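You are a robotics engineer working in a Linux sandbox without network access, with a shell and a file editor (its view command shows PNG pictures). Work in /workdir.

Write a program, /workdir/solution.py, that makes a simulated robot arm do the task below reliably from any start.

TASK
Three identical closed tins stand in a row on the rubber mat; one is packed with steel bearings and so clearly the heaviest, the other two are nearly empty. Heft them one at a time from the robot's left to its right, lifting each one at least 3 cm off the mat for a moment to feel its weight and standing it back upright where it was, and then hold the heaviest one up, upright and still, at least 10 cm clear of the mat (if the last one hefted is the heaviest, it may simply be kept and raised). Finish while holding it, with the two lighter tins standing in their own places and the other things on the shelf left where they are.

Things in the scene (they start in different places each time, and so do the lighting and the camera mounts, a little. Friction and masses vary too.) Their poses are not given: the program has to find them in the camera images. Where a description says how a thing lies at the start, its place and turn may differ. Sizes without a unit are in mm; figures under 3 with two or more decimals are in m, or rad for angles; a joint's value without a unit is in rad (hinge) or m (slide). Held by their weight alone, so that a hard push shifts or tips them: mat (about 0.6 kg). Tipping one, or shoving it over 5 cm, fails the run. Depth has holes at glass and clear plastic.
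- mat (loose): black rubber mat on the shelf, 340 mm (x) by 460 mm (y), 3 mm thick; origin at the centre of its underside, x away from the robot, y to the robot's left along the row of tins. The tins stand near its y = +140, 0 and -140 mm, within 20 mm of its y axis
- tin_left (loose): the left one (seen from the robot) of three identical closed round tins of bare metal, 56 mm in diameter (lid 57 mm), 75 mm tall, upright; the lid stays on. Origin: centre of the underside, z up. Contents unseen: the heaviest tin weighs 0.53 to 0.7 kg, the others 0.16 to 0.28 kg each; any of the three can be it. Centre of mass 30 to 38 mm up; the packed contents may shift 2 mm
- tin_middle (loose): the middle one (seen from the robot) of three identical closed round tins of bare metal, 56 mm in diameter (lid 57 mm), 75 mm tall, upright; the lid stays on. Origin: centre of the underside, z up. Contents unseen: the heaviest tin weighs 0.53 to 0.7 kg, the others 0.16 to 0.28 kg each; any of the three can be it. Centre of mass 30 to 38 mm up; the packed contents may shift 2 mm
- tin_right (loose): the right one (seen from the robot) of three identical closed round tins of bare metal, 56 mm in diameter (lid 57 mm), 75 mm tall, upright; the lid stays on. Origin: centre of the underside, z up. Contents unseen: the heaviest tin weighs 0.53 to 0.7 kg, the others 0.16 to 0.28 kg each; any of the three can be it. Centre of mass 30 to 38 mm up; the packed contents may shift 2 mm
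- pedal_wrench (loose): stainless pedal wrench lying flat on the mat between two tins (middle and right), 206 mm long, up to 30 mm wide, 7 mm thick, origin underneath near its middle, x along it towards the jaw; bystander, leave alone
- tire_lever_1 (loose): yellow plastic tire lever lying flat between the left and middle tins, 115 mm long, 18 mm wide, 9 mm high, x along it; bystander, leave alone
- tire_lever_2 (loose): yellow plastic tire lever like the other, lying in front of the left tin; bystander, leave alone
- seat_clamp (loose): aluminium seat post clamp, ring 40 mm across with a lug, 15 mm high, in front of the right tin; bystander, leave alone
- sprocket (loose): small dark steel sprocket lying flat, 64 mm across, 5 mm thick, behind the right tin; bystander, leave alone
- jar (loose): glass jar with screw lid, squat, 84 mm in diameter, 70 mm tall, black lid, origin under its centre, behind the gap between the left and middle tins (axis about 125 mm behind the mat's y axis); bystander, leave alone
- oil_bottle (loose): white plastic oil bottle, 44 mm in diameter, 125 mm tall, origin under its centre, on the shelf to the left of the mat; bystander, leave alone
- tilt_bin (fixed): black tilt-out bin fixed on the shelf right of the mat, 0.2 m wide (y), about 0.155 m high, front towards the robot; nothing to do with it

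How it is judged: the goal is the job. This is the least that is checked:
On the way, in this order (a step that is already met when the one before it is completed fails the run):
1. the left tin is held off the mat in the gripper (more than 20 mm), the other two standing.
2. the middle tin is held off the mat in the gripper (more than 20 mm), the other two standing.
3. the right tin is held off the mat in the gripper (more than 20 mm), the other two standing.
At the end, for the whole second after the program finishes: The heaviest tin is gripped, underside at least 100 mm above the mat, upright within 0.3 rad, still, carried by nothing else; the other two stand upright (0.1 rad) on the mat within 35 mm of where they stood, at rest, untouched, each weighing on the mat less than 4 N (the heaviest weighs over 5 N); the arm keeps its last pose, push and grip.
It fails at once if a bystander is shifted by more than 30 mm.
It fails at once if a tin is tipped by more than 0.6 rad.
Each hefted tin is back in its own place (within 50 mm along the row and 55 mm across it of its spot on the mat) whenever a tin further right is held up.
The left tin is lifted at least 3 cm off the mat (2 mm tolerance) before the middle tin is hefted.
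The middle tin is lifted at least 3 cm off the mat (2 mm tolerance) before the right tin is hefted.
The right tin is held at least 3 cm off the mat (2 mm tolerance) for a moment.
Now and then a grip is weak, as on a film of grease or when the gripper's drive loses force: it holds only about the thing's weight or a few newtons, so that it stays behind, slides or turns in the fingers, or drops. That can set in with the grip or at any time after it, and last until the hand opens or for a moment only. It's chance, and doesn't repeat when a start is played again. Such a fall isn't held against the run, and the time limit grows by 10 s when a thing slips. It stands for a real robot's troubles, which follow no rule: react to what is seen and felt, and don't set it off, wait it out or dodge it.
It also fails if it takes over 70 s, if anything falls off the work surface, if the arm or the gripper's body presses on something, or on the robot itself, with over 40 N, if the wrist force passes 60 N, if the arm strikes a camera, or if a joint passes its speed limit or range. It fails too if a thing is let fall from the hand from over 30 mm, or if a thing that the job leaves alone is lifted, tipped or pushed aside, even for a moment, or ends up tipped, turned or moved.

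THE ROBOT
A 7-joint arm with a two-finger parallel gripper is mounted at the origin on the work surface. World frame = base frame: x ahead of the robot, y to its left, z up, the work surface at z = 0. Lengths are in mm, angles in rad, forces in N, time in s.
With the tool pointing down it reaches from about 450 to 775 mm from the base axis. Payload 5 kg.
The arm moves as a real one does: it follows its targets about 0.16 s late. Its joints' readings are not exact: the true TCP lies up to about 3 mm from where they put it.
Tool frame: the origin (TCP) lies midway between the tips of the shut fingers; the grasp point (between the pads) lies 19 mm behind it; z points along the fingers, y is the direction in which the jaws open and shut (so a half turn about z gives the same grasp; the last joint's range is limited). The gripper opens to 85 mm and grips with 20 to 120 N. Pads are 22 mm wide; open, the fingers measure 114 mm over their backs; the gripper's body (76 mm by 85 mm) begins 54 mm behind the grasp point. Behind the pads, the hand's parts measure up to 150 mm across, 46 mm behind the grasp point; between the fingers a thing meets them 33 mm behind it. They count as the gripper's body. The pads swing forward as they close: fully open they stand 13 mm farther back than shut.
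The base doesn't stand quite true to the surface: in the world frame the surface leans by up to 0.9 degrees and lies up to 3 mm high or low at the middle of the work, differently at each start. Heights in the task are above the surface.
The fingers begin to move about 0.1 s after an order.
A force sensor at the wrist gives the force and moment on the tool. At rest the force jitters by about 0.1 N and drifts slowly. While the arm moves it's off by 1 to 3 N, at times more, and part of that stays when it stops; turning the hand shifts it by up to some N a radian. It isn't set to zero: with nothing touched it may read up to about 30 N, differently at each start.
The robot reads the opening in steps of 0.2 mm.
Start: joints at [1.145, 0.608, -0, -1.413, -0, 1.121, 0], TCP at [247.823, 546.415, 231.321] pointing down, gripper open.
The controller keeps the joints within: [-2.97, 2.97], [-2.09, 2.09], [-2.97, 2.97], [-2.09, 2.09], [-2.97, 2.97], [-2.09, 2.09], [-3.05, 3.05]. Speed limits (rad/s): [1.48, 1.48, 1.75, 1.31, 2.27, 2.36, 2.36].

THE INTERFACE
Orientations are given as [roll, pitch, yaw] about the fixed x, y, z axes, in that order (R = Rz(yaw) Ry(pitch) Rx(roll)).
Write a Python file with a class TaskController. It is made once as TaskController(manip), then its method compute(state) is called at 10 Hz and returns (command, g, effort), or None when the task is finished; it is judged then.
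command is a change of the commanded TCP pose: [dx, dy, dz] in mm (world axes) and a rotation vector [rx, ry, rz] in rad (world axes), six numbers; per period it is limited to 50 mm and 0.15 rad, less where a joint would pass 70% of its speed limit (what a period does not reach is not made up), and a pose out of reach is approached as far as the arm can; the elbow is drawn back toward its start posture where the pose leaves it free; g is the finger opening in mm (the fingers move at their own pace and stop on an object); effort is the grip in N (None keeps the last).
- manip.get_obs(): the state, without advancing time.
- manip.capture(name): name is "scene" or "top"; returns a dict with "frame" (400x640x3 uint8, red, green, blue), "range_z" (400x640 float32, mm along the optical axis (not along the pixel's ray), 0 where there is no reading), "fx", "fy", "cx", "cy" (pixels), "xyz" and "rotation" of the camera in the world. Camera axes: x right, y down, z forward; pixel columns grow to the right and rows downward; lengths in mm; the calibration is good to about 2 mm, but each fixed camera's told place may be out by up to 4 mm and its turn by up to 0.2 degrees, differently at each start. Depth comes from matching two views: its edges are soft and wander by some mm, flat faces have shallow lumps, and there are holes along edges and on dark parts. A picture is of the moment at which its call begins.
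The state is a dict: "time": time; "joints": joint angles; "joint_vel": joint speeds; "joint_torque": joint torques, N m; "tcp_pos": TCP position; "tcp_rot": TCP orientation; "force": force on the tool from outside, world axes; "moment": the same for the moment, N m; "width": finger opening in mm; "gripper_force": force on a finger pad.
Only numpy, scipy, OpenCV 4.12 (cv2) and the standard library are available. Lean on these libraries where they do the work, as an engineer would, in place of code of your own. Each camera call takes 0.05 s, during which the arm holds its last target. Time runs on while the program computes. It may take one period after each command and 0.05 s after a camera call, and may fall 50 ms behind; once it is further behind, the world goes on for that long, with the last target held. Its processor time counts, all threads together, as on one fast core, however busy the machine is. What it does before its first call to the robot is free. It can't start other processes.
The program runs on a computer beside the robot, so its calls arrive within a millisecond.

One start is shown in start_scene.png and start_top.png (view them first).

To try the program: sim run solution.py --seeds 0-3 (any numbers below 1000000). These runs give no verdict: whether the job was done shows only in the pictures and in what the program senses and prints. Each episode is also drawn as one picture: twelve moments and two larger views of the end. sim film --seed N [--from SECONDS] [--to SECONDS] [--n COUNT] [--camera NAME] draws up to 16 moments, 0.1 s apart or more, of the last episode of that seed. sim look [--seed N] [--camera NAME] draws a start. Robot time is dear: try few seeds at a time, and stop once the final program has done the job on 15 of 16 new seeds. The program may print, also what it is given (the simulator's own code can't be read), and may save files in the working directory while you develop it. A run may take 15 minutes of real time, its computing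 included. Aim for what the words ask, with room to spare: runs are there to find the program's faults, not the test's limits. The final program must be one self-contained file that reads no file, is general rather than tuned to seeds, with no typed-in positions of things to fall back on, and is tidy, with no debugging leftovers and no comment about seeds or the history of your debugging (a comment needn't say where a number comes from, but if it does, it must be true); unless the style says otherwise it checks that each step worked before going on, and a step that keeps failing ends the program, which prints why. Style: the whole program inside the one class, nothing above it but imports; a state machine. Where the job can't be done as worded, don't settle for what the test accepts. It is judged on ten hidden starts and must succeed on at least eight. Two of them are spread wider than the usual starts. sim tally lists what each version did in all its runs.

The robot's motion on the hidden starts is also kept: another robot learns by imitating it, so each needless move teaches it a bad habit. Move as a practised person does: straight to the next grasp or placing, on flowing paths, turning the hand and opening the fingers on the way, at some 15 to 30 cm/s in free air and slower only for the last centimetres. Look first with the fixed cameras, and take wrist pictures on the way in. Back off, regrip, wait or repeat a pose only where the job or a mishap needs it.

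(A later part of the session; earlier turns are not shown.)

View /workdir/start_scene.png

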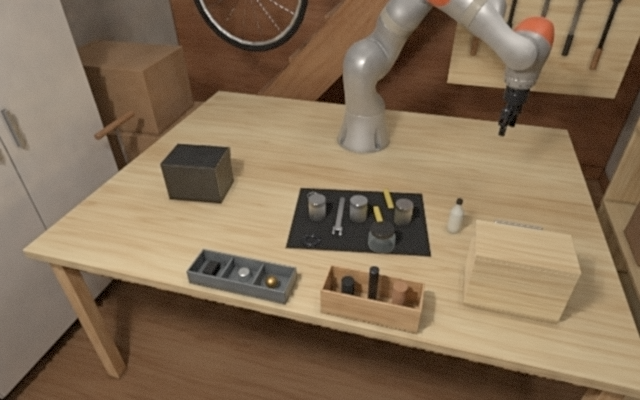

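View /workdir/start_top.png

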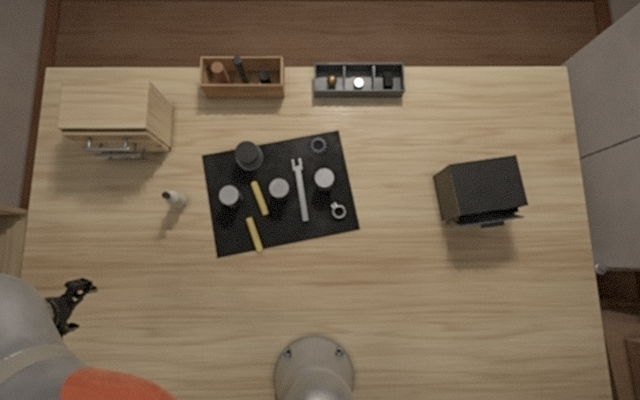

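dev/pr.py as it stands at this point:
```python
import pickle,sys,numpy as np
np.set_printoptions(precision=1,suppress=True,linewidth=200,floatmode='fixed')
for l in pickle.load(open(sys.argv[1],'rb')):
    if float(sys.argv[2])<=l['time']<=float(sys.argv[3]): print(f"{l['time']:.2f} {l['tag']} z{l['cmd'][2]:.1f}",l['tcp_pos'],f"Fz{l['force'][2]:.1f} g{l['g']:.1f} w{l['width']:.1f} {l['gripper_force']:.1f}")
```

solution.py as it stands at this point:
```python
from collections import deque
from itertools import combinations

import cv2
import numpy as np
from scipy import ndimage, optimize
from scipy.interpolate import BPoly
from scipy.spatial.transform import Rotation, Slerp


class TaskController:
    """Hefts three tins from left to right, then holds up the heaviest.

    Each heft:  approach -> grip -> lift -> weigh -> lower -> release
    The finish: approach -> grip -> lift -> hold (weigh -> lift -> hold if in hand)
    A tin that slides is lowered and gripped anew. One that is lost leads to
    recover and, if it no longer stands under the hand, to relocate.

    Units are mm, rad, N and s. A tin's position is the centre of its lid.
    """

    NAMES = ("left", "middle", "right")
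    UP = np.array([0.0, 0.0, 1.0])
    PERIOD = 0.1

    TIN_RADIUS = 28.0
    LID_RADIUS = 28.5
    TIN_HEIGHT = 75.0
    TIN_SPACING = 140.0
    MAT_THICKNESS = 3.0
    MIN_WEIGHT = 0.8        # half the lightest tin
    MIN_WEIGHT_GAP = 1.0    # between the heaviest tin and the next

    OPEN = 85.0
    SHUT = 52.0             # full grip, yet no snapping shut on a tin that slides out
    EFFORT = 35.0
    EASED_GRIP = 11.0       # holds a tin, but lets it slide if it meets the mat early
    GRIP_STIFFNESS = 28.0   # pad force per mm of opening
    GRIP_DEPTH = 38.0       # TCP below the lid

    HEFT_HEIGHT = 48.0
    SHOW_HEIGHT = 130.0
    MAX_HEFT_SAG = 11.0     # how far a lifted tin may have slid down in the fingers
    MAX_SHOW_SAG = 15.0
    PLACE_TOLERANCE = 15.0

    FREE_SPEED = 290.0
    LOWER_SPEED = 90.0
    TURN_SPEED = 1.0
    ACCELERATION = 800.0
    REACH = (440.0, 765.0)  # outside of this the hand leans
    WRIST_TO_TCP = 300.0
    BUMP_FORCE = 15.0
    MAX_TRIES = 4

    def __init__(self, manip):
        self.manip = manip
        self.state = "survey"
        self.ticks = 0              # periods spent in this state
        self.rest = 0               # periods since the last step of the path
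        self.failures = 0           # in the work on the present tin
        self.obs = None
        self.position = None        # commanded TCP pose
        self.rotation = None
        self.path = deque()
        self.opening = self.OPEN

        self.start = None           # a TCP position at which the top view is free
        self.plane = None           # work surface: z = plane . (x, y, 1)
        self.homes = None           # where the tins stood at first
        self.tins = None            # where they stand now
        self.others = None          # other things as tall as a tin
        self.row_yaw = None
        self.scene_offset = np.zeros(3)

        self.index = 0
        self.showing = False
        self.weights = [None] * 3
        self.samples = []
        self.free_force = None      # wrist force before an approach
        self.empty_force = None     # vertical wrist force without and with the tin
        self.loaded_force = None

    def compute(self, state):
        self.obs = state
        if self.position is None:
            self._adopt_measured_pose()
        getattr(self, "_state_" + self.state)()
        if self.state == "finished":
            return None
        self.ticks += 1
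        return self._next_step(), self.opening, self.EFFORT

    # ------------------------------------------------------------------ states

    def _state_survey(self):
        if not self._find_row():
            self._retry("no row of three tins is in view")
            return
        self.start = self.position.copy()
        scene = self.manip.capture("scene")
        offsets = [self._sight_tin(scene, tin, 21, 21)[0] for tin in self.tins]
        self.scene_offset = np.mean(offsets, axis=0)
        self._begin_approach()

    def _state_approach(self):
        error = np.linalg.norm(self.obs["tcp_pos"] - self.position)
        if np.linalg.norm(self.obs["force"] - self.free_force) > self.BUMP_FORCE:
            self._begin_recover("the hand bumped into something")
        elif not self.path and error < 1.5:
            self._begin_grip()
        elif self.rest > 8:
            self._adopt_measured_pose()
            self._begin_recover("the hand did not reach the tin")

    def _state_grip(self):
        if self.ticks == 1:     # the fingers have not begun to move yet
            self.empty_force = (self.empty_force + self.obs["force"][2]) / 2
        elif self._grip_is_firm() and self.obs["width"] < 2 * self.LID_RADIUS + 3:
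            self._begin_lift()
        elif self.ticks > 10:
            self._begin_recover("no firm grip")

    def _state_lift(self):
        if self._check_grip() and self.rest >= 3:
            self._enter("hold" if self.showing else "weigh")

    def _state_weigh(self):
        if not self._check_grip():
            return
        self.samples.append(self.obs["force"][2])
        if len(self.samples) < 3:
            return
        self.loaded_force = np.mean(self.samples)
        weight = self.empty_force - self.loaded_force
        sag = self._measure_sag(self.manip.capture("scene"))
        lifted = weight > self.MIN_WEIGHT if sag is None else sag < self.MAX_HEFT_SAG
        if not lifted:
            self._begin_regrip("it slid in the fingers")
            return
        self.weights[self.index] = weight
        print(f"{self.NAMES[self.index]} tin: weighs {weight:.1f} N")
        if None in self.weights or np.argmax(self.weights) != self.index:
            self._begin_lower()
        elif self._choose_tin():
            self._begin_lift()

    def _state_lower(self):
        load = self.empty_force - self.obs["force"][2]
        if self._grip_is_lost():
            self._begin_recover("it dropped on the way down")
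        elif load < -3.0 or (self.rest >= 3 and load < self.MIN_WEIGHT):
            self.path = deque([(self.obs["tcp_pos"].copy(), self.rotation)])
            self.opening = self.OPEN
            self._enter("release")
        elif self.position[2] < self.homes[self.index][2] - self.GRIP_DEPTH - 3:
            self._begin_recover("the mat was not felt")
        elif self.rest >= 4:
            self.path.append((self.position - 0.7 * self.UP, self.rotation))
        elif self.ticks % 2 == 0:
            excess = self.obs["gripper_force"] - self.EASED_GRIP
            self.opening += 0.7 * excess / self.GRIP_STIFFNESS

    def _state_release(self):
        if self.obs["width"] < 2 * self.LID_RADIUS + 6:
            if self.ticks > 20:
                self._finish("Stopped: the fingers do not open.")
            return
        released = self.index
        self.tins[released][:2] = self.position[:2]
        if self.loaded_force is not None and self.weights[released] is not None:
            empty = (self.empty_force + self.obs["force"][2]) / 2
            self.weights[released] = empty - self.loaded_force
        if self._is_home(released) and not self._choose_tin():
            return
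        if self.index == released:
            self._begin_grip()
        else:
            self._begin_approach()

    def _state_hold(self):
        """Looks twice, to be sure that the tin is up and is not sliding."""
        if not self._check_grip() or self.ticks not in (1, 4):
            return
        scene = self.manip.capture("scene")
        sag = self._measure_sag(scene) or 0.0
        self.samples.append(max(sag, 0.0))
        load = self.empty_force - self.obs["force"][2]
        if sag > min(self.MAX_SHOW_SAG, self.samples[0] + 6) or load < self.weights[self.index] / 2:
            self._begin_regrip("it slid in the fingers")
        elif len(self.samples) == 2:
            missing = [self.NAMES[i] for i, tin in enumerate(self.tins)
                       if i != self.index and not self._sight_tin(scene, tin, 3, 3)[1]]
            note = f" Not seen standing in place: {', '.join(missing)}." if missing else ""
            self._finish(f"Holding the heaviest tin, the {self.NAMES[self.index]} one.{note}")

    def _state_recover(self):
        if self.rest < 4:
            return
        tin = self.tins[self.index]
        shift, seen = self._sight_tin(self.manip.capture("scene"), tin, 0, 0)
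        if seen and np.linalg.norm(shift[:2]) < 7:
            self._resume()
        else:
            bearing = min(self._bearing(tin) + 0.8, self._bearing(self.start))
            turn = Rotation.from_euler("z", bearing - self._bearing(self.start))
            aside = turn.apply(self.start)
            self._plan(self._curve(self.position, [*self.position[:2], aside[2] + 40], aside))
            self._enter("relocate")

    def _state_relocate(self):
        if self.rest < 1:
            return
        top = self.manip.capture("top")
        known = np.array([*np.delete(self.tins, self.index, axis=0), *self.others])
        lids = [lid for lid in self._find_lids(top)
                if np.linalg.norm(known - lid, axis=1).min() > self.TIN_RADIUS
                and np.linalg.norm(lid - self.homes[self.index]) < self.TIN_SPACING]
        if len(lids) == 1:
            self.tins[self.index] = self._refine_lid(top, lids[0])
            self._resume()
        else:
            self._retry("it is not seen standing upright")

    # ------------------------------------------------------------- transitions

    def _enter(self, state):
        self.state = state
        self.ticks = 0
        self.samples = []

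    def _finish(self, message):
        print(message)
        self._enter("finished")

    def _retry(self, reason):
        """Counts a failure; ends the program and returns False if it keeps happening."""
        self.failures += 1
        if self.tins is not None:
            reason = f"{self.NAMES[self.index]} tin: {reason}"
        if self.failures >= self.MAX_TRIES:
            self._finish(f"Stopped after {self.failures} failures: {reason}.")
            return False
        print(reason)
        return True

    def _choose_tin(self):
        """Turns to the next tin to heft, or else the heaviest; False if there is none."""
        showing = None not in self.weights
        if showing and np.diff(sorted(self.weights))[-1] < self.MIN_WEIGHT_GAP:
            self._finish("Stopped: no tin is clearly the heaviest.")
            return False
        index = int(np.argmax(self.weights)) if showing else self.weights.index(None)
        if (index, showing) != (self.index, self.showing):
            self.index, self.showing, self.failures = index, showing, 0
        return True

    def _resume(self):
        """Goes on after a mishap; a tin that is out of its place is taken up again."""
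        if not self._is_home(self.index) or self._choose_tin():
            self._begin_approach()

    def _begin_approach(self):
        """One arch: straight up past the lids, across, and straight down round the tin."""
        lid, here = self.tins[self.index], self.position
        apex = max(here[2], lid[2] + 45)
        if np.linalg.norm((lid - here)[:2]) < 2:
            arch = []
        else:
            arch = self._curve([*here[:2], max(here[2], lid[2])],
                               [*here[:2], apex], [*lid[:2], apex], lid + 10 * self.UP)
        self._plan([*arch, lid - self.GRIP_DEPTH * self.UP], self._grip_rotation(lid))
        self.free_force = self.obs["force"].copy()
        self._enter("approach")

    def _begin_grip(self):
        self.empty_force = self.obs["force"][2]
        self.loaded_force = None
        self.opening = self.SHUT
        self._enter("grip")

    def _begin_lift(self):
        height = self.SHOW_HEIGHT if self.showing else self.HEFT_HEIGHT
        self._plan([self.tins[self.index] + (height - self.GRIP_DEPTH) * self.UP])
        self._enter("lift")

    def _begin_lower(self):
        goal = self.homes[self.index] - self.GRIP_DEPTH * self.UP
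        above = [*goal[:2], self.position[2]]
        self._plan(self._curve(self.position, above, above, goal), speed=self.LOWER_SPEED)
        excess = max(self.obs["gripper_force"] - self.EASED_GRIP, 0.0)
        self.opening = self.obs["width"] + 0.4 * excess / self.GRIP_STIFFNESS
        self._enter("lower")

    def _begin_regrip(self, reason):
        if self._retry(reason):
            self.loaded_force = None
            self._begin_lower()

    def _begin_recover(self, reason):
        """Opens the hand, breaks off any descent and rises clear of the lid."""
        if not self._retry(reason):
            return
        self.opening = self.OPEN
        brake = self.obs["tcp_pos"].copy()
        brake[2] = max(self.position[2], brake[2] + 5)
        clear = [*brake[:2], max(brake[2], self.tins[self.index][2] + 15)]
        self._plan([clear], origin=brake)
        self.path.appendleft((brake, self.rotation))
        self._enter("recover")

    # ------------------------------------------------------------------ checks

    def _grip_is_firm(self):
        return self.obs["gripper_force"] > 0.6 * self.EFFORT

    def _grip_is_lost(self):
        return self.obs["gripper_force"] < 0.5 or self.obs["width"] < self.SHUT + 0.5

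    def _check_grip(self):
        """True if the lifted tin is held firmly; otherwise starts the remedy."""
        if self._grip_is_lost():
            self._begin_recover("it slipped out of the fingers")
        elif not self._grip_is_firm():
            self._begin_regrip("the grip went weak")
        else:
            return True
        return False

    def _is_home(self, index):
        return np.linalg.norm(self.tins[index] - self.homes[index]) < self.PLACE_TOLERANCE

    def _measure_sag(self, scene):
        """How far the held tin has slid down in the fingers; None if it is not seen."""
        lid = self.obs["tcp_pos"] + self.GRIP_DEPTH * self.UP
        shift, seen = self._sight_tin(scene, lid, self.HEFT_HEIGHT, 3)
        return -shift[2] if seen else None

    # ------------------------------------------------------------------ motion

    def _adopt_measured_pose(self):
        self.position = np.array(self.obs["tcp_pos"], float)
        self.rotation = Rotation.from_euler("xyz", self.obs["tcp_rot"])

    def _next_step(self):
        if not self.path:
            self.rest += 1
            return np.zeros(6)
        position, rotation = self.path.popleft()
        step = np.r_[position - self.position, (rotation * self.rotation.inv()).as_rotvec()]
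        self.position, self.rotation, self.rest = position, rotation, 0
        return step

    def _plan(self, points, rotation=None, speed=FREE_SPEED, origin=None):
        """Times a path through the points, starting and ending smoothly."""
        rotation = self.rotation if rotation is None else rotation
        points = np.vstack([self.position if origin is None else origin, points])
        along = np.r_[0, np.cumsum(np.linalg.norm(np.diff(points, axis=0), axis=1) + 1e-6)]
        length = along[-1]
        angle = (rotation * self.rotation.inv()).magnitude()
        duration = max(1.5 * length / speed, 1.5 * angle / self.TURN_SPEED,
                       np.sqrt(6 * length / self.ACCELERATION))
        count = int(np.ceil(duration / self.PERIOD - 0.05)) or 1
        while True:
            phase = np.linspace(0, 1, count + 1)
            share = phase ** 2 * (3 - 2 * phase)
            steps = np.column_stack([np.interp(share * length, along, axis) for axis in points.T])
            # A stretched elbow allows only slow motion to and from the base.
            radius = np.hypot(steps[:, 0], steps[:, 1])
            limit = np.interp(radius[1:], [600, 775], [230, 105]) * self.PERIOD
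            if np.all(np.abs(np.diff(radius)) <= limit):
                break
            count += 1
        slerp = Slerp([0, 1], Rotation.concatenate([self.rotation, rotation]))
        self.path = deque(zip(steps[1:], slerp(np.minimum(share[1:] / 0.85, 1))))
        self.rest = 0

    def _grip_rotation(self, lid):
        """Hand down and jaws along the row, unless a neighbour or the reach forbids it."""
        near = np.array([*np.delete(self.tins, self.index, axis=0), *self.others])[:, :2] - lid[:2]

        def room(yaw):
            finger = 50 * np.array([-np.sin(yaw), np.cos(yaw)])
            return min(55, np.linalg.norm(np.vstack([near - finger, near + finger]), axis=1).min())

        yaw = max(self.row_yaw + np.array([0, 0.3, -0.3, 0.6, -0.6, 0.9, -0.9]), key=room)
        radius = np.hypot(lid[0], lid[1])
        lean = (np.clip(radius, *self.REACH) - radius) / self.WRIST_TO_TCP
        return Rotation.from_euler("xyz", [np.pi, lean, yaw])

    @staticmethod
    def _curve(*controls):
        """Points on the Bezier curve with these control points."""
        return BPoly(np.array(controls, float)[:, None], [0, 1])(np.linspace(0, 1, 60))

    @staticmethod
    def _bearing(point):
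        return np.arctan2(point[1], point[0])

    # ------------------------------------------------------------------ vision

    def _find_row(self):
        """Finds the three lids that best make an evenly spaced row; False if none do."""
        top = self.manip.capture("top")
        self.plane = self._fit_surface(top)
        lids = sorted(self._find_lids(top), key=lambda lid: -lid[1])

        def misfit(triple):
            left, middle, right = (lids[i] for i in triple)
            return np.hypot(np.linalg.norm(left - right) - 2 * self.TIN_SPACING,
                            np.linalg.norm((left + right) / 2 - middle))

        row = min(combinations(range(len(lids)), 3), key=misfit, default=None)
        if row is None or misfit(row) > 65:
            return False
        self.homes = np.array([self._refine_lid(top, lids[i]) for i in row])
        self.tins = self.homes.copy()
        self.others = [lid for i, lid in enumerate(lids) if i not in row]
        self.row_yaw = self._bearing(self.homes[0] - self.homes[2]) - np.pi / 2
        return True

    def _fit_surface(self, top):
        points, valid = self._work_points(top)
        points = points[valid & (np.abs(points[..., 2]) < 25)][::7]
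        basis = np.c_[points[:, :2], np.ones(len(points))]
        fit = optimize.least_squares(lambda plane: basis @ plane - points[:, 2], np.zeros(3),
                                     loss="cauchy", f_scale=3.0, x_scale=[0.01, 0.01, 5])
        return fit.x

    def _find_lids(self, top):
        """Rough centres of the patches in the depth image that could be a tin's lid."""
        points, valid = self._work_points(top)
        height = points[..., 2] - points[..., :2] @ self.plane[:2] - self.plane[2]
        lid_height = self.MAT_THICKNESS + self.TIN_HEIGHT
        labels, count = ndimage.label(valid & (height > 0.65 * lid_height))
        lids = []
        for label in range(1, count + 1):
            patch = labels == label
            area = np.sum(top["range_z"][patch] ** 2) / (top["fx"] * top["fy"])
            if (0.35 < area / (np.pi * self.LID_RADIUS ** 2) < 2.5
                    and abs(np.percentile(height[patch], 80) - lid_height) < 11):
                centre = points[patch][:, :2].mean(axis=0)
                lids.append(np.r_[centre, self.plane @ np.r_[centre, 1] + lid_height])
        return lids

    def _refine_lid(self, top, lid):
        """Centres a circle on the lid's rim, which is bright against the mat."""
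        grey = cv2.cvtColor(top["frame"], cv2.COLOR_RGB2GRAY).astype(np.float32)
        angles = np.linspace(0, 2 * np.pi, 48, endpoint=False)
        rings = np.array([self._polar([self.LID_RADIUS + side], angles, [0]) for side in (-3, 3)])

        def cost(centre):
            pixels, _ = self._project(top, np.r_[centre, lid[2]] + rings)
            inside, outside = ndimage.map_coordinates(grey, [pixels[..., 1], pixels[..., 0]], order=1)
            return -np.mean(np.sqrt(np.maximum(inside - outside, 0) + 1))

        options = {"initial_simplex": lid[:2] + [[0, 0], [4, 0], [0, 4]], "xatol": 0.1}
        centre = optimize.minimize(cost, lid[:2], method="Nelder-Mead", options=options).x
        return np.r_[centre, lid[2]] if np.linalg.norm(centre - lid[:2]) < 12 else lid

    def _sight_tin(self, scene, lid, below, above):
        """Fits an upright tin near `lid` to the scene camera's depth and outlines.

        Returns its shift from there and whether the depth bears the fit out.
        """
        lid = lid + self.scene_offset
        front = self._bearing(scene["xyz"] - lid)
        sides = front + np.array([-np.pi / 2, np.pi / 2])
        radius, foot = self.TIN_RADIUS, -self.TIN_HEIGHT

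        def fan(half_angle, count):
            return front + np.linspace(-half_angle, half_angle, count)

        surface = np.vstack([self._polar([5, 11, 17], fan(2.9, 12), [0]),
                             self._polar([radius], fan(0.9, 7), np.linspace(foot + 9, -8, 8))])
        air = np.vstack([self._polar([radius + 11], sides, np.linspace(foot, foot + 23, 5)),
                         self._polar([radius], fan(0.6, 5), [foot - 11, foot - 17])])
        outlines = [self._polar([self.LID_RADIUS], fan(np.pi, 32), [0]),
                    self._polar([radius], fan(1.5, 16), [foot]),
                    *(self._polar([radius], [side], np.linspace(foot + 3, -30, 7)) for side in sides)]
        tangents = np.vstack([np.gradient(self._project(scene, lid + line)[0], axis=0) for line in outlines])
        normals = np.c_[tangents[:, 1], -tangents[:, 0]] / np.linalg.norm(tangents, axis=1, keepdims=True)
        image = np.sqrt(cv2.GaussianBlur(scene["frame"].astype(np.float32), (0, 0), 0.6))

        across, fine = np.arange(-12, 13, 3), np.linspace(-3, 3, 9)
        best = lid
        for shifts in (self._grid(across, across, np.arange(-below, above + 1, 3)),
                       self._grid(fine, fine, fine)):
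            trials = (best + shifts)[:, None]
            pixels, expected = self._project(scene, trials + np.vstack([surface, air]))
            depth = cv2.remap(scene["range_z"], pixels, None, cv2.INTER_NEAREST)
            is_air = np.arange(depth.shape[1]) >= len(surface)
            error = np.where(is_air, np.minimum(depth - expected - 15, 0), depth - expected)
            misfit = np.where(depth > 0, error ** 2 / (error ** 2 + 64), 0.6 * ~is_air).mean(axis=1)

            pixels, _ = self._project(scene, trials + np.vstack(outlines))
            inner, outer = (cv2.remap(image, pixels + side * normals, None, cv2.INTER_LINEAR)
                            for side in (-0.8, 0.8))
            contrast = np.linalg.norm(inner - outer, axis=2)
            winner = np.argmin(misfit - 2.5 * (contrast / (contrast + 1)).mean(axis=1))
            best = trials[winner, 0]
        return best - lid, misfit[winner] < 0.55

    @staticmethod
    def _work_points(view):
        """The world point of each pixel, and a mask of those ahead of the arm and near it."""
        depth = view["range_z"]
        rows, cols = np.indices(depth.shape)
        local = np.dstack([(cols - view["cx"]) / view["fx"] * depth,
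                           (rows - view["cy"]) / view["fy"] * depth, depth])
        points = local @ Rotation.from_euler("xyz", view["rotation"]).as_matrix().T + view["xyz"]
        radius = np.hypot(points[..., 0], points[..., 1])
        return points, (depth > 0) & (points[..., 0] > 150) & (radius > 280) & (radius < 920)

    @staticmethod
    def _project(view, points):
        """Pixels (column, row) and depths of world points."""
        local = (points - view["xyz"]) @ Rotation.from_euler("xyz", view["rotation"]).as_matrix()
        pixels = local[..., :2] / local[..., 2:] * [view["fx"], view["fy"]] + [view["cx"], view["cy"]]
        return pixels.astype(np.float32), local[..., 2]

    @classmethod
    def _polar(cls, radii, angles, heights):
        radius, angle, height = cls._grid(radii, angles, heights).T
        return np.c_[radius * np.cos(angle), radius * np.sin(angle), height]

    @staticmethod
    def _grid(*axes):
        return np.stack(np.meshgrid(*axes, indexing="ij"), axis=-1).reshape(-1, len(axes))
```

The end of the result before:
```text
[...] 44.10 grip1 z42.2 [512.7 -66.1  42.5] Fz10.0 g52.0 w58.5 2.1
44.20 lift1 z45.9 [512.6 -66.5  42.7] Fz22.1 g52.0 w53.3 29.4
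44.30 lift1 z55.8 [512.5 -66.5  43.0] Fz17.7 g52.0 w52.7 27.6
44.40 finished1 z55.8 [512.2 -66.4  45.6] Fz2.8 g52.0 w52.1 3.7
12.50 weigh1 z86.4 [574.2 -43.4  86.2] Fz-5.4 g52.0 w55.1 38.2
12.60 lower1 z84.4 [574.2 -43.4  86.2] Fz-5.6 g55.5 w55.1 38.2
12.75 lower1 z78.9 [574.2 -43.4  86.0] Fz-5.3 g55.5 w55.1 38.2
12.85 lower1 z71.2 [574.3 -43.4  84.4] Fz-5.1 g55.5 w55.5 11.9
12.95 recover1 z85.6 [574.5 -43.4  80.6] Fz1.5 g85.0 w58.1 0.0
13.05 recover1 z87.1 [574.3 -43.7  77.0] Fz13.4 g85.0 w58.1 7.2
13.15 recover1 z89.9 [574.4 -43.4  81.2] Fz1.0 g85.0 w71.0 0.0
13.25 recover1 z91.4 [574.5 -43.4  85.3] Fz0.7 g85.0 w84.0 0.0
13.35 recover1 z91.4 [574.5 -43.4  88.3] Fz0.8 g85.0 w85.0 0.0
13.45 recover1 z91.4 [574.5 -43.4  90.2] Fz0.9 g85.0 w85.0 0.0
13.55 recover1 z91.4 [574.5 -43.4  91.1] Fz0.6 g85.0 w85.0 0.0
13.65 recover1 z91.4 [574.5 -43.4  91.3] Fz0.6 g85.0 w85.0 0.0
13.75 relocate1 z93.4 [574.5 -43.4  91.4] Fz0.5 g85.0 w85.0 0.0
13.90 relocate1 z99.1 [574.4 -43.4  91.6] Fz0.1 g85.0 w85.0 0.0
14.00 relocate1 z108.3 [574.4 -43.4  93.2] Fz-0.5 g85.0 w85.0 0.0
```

```bash
cd /workdir; python3 - <<'E'
s=open('solution.py').read()
def rep(a,b):
    global s
    assert s.count(a)==1,a; s=s.replace(a,b)
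rep("for lid in self._find_lids(top)\n","for lid in self._find_lids(top, max_size=1.4)\n")
rep("sorted(self._find_lids(top),","sorted(self._find_lids(top, max_size=2.5),")
rep('''_find_lids(self, top):
        """Rough centres of the patches in the depth image that could be a tin's lid."""''','''_find_lids(self, top, max_size):
        """Rough centres of the patches at a lid's height, up to `max_size` lids in area."""''')
rep("** 2) < 2.5","** 2) < max_size"); rep("lid_height) < 11","lid_height) < 9")
rep("self.opening += 0.7 * excess / self.GRIP_STIFFNESS","self.opening = max(self.opening + 0.7 * excess / self.GRIP_STIFFNESS, self.obs[\"width\"] - 0.2)")
open('solution.py','w').write(s)
E
python3 - <<'E'
import pickle,glob,solution,numpy as np
for f in sorted(glob.glob('/workdir/dev/cap_*')):
    c=pickle.load(open(f,'rb'))['top'][0]; t=solution.TaskController(None); t.plane=t._fit_surface(c)
    print([len(t._find_lids(c,m)) for m in (.6,1.2,1.4,2.5)])
E
(cat solution.py dev/wrap.txt; cat <<'E'
B2=TaskController
class TaskController(B2):
    def _begin_approach(s):
        k='S' if s.showing else s.index
        if k not in s.done: s.done.add(k); s.GRIP_DEPTH=38-{0:7,1:17,2:25,'S':22}[k]
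        super()._begin_approach(); s.GRIP_DEPTH=38
E
) > injC.py; sim run injC.py --seeds 6-9
```

```text
[0, 4, 4, 5]
[0, 3, 4, 5]
[0, 4, 4, 5]
[0, 3, 4, 5]
[0, 4, 4, 5]
[0, 4, 4, 5]
[0, 4, 4, 5]
[0, 4, 4, 5]
seed 6: ran (18.02 s, 0.07 s of it while the program computed)
  peaks (forces smoothed over 0.04 s; joint_speed as a share of its limit): {'wrist_N': 31.47, 'joint_speed': 0.29}
  printed:
    dev/r_533_188.pkl r [566. 515. 491.] yaw -0.18
    left tin: weighs 1.9 N
    middle tin: it slid in the fingers
    middle tin: it slid in the fingers
    middle tin: it slid in the fingers
    Stopped after 4 failures: middle tin: it slid in the fingers.
    weigh0[ 0 -2 -6] weigh1[ -2   0 -20] weigh1[ -4  -2 -16] weigh1[ -4  -1 -14] weigh1[ -4  -1 -14]
seed 7: ran (21.06 s, 0.06 s of it while the program computed)
  peaks (forces smoothed over 0.04 s; joint_speed as a share of its limit): {'wrist_N': 33.7, 'joint_speed': 0.3}
  printed:
    dev/r_587_91.pkl r [595. 576. 564.] yaw -0.19
    left tin: it slid in the fingers
    left tin: weighs 2.6 N
    middle tin: it slid in the fingers
    middle tin: it slid in the fingers
    middle tin: it slid in the fingers
    Stopped after 4 failures: middle tin: it slid in the fingers.
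    weigh0[  3   1 -11] weigh0[ 2  1 -9] weigh1[  4   1 -19] weigh1[  3   2 -14] weigh1[  4   2 -11] weigh1[  3   2 -13]
seed 8: ran (17.05 s, 0.05 s of it while the program computed)
  peaks (forces smoothed over 0.04 s; joint_speed as a share of its limit): {'wrist_N': 33.4, 'joint_speed': 0.3}
  printed:
    dev/r_497_191.pkl r [534. 502. 534.] yaw 0.1
    left tin: weighs 2.1 N
    middle tin: it slid in the fingers
    middle tin: it slid in the fingers
    middle tin: it slid in the fingers
    Stopped after 4 failures: middle tin: the grip went weak.
    weigh0[-2  1 -8] weigh1[ -2  -1 -19] weigh1[ -2   2 -13] weigh1[  1   1 -11]
seed 9: stopped at 21.96 s: the force at the wrist passed 60 N (21.96 s, 0.06 s of it while the program computed)
  peaks (forces smoothed over 0.04 s; joint_speed as a share of its limit): {'wrist_N': 60.29, 'joint_speed': 0.29}
  printed:
    dev/r_597_155.pkl r [617. 601. 634.] yaw 0.09
    left tin: it slid in the fingers
    left tin: weighs 1.6 N
    middle tin: it slid in the fingers
    middle tin: it slid in the fingers
    middle tin: weighs 2.2 N
    right tin: it slid in the fingers
seed 6 drawn, picture: /workdir/pics/film_35_6.png
seed 7 drawn, picture: /workdir/pics/film_35_7.png
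seed 8 drawn, picture: /workdir/pics/film_35_8.png
seed 9 drawn, picture: /workdir/pics/film_35_9.png
4 run
```

```bash
cd /workdir; python3 dev/pr.py dev/r_597_155.pkl 21 23; echo; python3 dev/pr.py dev/r_597_155.pkl 0 20 | grep -E 'lower|rel' | head -42; echo; python3 dev/pr.py dev/r_497_191.pkl 13.5 23
```

```text
21.01 weigh2 z89.6 [ 621.4 -125.3   89.2] Fz-11.1 g52.0 w54.3 38.2
21.11 weigh2 z89.6 [ 621.4 -125.2   89.3] Fz-11.1 g52.0 w54.3 38.2
21.21 lower2 z87.5 [ 621.4 -125.3   89.3] Fz-11.2 g54.7 w54.3 38.2
21.36 lower2 z82.1 [ 621.5 -125.3   89.1] Fz-10.7 g54.7 w54.3 38.2
21.46 lower2 z74.4 [ 621.5 -125.3   87.5] Fz-10.1 g55.1 w54.7 25.9
21.56 lower2 z65.6 [ 621.5 -125.3   83.5] Fz-10.7 g55.1 w54.7 25.8
21.66 lower2 z56.8 [ 621.5 -125.3   77.1] Fz-10.7 g55.3 w55.1 18.5
21.76 lower2 z49.1 [ 621.5 -125.3   69.2] Fz-11.0 g55.3 w55.1 18.5
21.86 release2 z62.3 [ 622.5 -126.4   62.3] Fz46.4 g85.0 w55.3 25.0

5.16 lower0 z86.2 [597.0 155.2  88.2] Fz-6.2 g55.5 w55.1 37.3
5.31 lower0 z80.7 [597.1 155.2  87.9] Fz-6.2 g55.5 w55.1 37.3
5.41 lower0 z73.0 [597.1 155.2  86.4] Fz-5.5 g55.8 w55.5 21.3
5.51 lower0 z64.2 [597.1 155.2  82.3] Fz-5.3 g55.8 w55.5 21.2
5.61 lower0 z55.4 [597.1 155.2  76.0] Fz-6.0 g55.8 w55.7 13.9
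5.71 lower0 z47.7 [597.1 155.2  68.1] Fz-6.1 g55.8 w55.7 13.9
5.81 lower0 z42.3 [597.1 155.2  59.6] Fz-6.4 g55.9 w55.9 12.1
5.91 lower0 z40.2 [597.0 155.2  51.8] Fz-6.6 g55.9 w55.9 12.1
6.01 release0 z46.1 [597.2 155.4  46.1] Fz22.0 g85.0 w55.9 13.5
6.11 release0 z46.1 [597.6 155.4  43.8] Fz24.0 g85.0 w55.9 14.7
7.81 lower0 z86.2 [597.2 155.3  88.2] Fz-6.3 g55.5 w55.1 37.3
7.96 lower0 z80.8 [597.2 155.3  87.9] Fz-5.8 g55.5 w55.1 37.3
8.06 lower0 z73.1 [597.2 155.3  86.4] Fz-5.7 g55.8 w55.5 21.9
8.16 lower0 z64.3 [597.2 155.3  82.4] Fz-5.5 g55.8 w55.5 21.9
8.26 lower0 z55.4 [597.1 155.3  76.0] Fz-5.6 g55.8 w55.7 14.0
8.36 lower0 z47.7 [597.1 155.3  68.1] Fz-6.2 g55.8 w55.7 14.0
8.46 lower0 z42.3 [597.1 155.2  59.7] Fz-7.0 g55.9 w55.9 12.1
8.56 lower0 z40.2 [597.0 155.2  51.8] Fz-6.2 g55.9 w55.9 12.1
8.66 release0 z45.7 [597.0 155.2  45.7] Fz18.9 g85.0 w55.9 13.4
8.76 release0 z45.7 [597.5 155.3  43.6] Fz22.4 g85.0 w55.9 14.0
11.96 lower1 z86.9 [600.7   4.9  88.9] Fz-6.6 g55.3 w54.9 37.3
12.11 lower1 z81.5 [600.7   4.9  88.7] Fz-6.5 g55.3 w54.9 37.3
12.21 lower1 z73.8 [600.8   4.9  87.1] Fz-6.0 g55.7 w55.3 25.3
12.31 lower1 z65.0 [600.8   4.9  83.1] Fz-5.4 g55.7 w55.3 25.3
12.41 lower1 z56.2 [600.8   4.9  76.7] Fz-5.9 g55.8 w55.7 17.7
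12.51 lower1 z48.5 [600.8   4.9  68.8] Fz-6.5 g55.8 w55.7 17.7
12.61 lower1 z43.1 [600.8   4.9  60.4] Fz-6.9 g55.9 w55.9 14.4
12.71 release1 z53.5 [601.5   4.1  53.5] Fz33.0 g85.0 w55.9 18.5
12.81 release1 z53.5 [602.1   4.1  49.3] Fz34.2 g85.0 w55.9 20.0
14.51 lower1 z87.7 [601.4   4.1  88.9] Fz-6.7 g55.5 w55.1 37.3
14.66 lower1 z83.3 [601.4   4.2  88.8] Fz-6.4 g55.5 w55.1 37.3
14.76 lower1 z76.8 [601.2   4.4  87.7] Fz-6.1 g55.8 w55.5 24.0
14.86 lower1 z69.2 [601.0   4.7  84.5] Fz-5.1 g55.8 w55.5 24.0
14.96 lower1 z61.2 [600.9   4.8  79.2] Fz-6.2 g56.0 w55.9 16.5
15.06 lower1 z53.5 [600.8   4.9  72.4] Fz-6.4 g56.0 w55.9 16.5
15.16 lower1 z47.1 [600.8   4.9  64.9] Fz-6.0 g56.0 w55.9 13.8
15.26 lower1 z42.7 [600.8   4.9  57.3] Fz-7.1 g56.0 w55.9 13.8
15.36 release1 z51.2 [601.1   4.9  51.2] Fz26.0 g85.0 w56.1 15.2
15.46 release1 z51.2 [601.7   5.0  47.8] Fz29.2 g85.0 w56.1 17.3
17.16 lower1 z87.0 [601.1   4.9  88.9] Fz-6.5 g55.7 w55.3 37.3
17.31 lower1 z81.6 [601.1   4.9  88.7] Fz-6.3 g55.7 w55.3 37.3
17.41 lower1 z73.9 [601.0   4.9  87.2] Fz-5.6 g56.0 w55.7 21.1

13.50 lift1 z90.3 [499.5  52.2  87.7] Fz0.1 g52.0 w54.9 38.1
13.60 lift1 z90.3 [499.4  52.1  89.3] Fz-0.1 g52.0 w54.9 38.1
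13.70 weigh1 z90.3 [499.4  52.1  89.9] Fz-0.4 g52.0 w54.9 38.1
13.80 weigh1 z90.3 [499.4  52.1  90.0] Fz-0.4 g52.0 w54.9 38.1
13.90 weigh1 z90.3 [499.4  52.1  90.1] Fz-0.5 g52.0 w54.9 38.1
14.00 lower1 z88.2 [499.3  52.1  90.1] Fz-0.6 g55.3 w54.9 38.1
14.15 lower1 z82.8 [499.4  52.1  89.9] Fz-0.3 g55.3 w54.9 38.1
14.25 lower1 z75.1 [499.5  52.1  88.3] Fz0.2 g55.5 w55.3 20.0
14.35 lower1 z66.3 [499.5  52.1  84.3] Fz0.5 g55.5 w55.3 19.9
14.45 lower1 z57.5 [499.6  52.1  77.9] Fz0.2 g55.6 w55.5 13.8
14.55 lower1 z49.8 [499.5  52.1  70.0] Fz0.0 g55.6 w55.5 13.8
14.65 lower1 z44.3 [499.5  52.1  61.6] Fz-0.7 g55.6 w55.7 12.0
14.75 release1 z53.8 [499.5  52.1  53.8] Fz16.9 g85.0 w55.7 13.8
14.85 release1 z53.8 [500.0  52.2  49.6] Fz30.6 g85.0 w55.7 15.0
14.95 grip1 z53.8 [499.5  52.1  51.2] Fz5.5 g52.0 w68.7 0.0
15.05 grip1 z53.8 [499.6  52.1  52.9] Fz5.3 g52.0 w82.0 0.0
15.15 grip1 z53.8 [499.5  52.1  53.6] Fz5.3 g52.0 w72.4 0.0
15.25 grip1 z53.8 [499.5  52.1  53.7] Fz5.3 g52.0 w58.1 0.0
15.35 lift1 z56.5 [499.6  52.0  54.0] Fz17.4 g52.0 w54.9 34.5
15.45 lift1 z63.3 [499.5  52.0  54.2] Fz0.5 g52.0 w54.9 37.8
15.55 lift1 z72.1 [499.4  52.1  56.1] Fz2.7 g52.0 w54.5 25.9
15.65 lift1 z80.8 [499.4  52.1  61.1] Fz2.6 g52.0 w54.5 23.3
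15.75 finished1 z80.8 [499.4  52.1  68.4] Fz3.0 g52.0 w54.5 20.2
```

```bash
cd /workdir; python3 - <<'E'
s=open('solution.py').read()
def rep(a,b):
    global s
    assert s.count(a)==1,a; s=s.replace(a,b)
rep('''        if self._is_home(released) and not self._choose_tin():
            return
        if self.index == released:
            self._begin_grip()
        else:
            self._begin_approach()
''','''        self._resume()
''')
rep('''        released = self.index
        self.tins[released][:2] = self.position[:2]
        if self.loaded_force is not None and self.weights[released] is not None:''','''        self.tins[self.index][:2] = self.position[:2]
        if self.loaded_force is not None:''')
rep("self.weights[released] = empty","self.weights[self.index] = empty")
rep('''        """Goes on after a mishap; a tin that is out of its place is taken up again."""
        if not self._is_home(self.index) or self._choose_tin():''','''        """Goes for the next grasp; a tin that is out of its place is taken up again."""
        astray = np.linalg.norm(self.tins[self.index] - self.homes[self.index]) > self.PLACE_TOLERANCE
        if astray or self._choose_tin():''')
rep('''    def _is_home(self, index):
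        return np.linalg.norm(self.tins[index] - self.homes[index]) < self.PLACE_TOLERANCE

''','')
rep('''    def _begin_lower(self):
        goal = self.homes[self.index] - self.GRIP_DEPTH * self.UP
        above = [*goal[:2], self.position[2]]
        self._plan(self._curve(self.position, above, above, goal), speed=self.LOWER_SPEED)
''','''    def _begin_lower(self, speed=LOWER_SPEED):
        """Heads for the tin's own place, easing the grip so that the landing is soft."""
        here = self.obs["tcp_pos"]
        goal = self.homes[self.index] - self.GRIP_DEPTH * self.UP
        above = [*goal[:2], here[2]]
        self._plan(self._curve(here, above, above, goal), speed=speed, origin=here)
''')
rep("def _begin_regrip(self, reason):","def _begin_regrip(self, reason, speed=LOWER_SPEED):")
rep("            self.loaded_force = None\n            self._begin_lower()","            self.loaded_force = None\n            self._begin_lower(speed)")
rep('''            self._begin_regrip("it slid in the fingers")
            return''','''            self._begin_regrip("it slid in the fingers", self.LOWER_SPEED / 2)
            return''')
open('solution.py','w').write(s)
t=open('injC.py').read(); open('injC.py','w').write(s+t[t.index('\nimport pickle'):])
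E
sim run injC.py --seeds 7-9
```

```text
seed 7: ran (29.72 s, 0.07 s of it while the program computed)
  peaks (forces smoothed over 0.04 s; joint_speed as a share of its limit): {'wrist_N': 40.48, 'joint_speed': 0.3}
  printed:
    dev/r_587_91.pkl r [595. 576. 564.] yaw -0.19
    left tin: weighs 1.9 N
    middle tin: the grip went weak
    middle tin: weighs 6.2 N
    right tin: it slid in the fingers
    right tin: weighs 2.3 N
    middle tin: it slid in the fingers
    Holding the heaviest tin, the middle one.
    weigh0[  3   1 -10] weigh1[ 3  2 -3] weigh2[  4   2 -25] weigh2[4 4 2] hold1[  3   2 -22] hold1[-1 -2 -1] hold1[-1 -1 -2] hold1[ 0 -2 -2] hold1[ 2  2 -1]
seed 8: ran (29.42 s, 0.07 s of it while the program computed)
  peaks (forces smoothed over 0.04 s; joint_speed as a share of its limit): {'wrist_N': 28.97, 'joint_speed': 0.3}
  printed:
    dev/r_497_191.pkl r [534. 502. 534.] yaw 0.1
    left tin: weighs 2.1 N
    middle tin: the grip went weak
    middle tin: weighs 5.6 N
    right tin: it slid in the fingers
    right tin: weighs 2.0 N
    middle tin: it slid in the fingers
    Holding the heaviest tin, the middle one.
    weigh0[ 0  1 -7] weigh1[-2  1  0] weigh2[  3   2 -21] weigh2[ 1 -2  1] hold1[ -2   2 -23] hold1[0 2 3] hold1[1 1 1] hold1[2 2 1] hold1[2 1 3]
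seed 9: ran (27.77 s, 0.07 s of it while the program computed)
  peaks (forces smoothed over 0.04 s; joint_speed as a share of its limit): {'wrist_N': 43.05, 'joint_speed': 0.29}
  printed:
    dev/r_597_155.pkl r [617. 601. 634.] yaw 0.09
    left tin: it slid in the fingers
    left tin: weighs 1.4 N
    middle tin: it slid in the fingers
    middle tin: weighs 1.8 N
    right tin: it slid in the fingers
    right tin: weighs 6.4 N
    Holding the heaviest tin, the right one.
    weigh0[ -8   2 -12] weigh0[-7  2 -5] weigh1[ -3   1 -19] weigh1[-2  2 -2] weigh2[ -3   1 -31] weigh2[-2  2 -3] hold2[-2  1 -4] hold2[-3  1 -3] hold2[-2  3  0] hold2[-3  2 -2]
seed 7 drawn, picture: /workdir/pics/film_38_7.png
seed 8 drawn, picture: /workdir/pics/film_38_8.png
seed 9 drawn, picture: /workdir/pics/film_38_9.png
3 run
```

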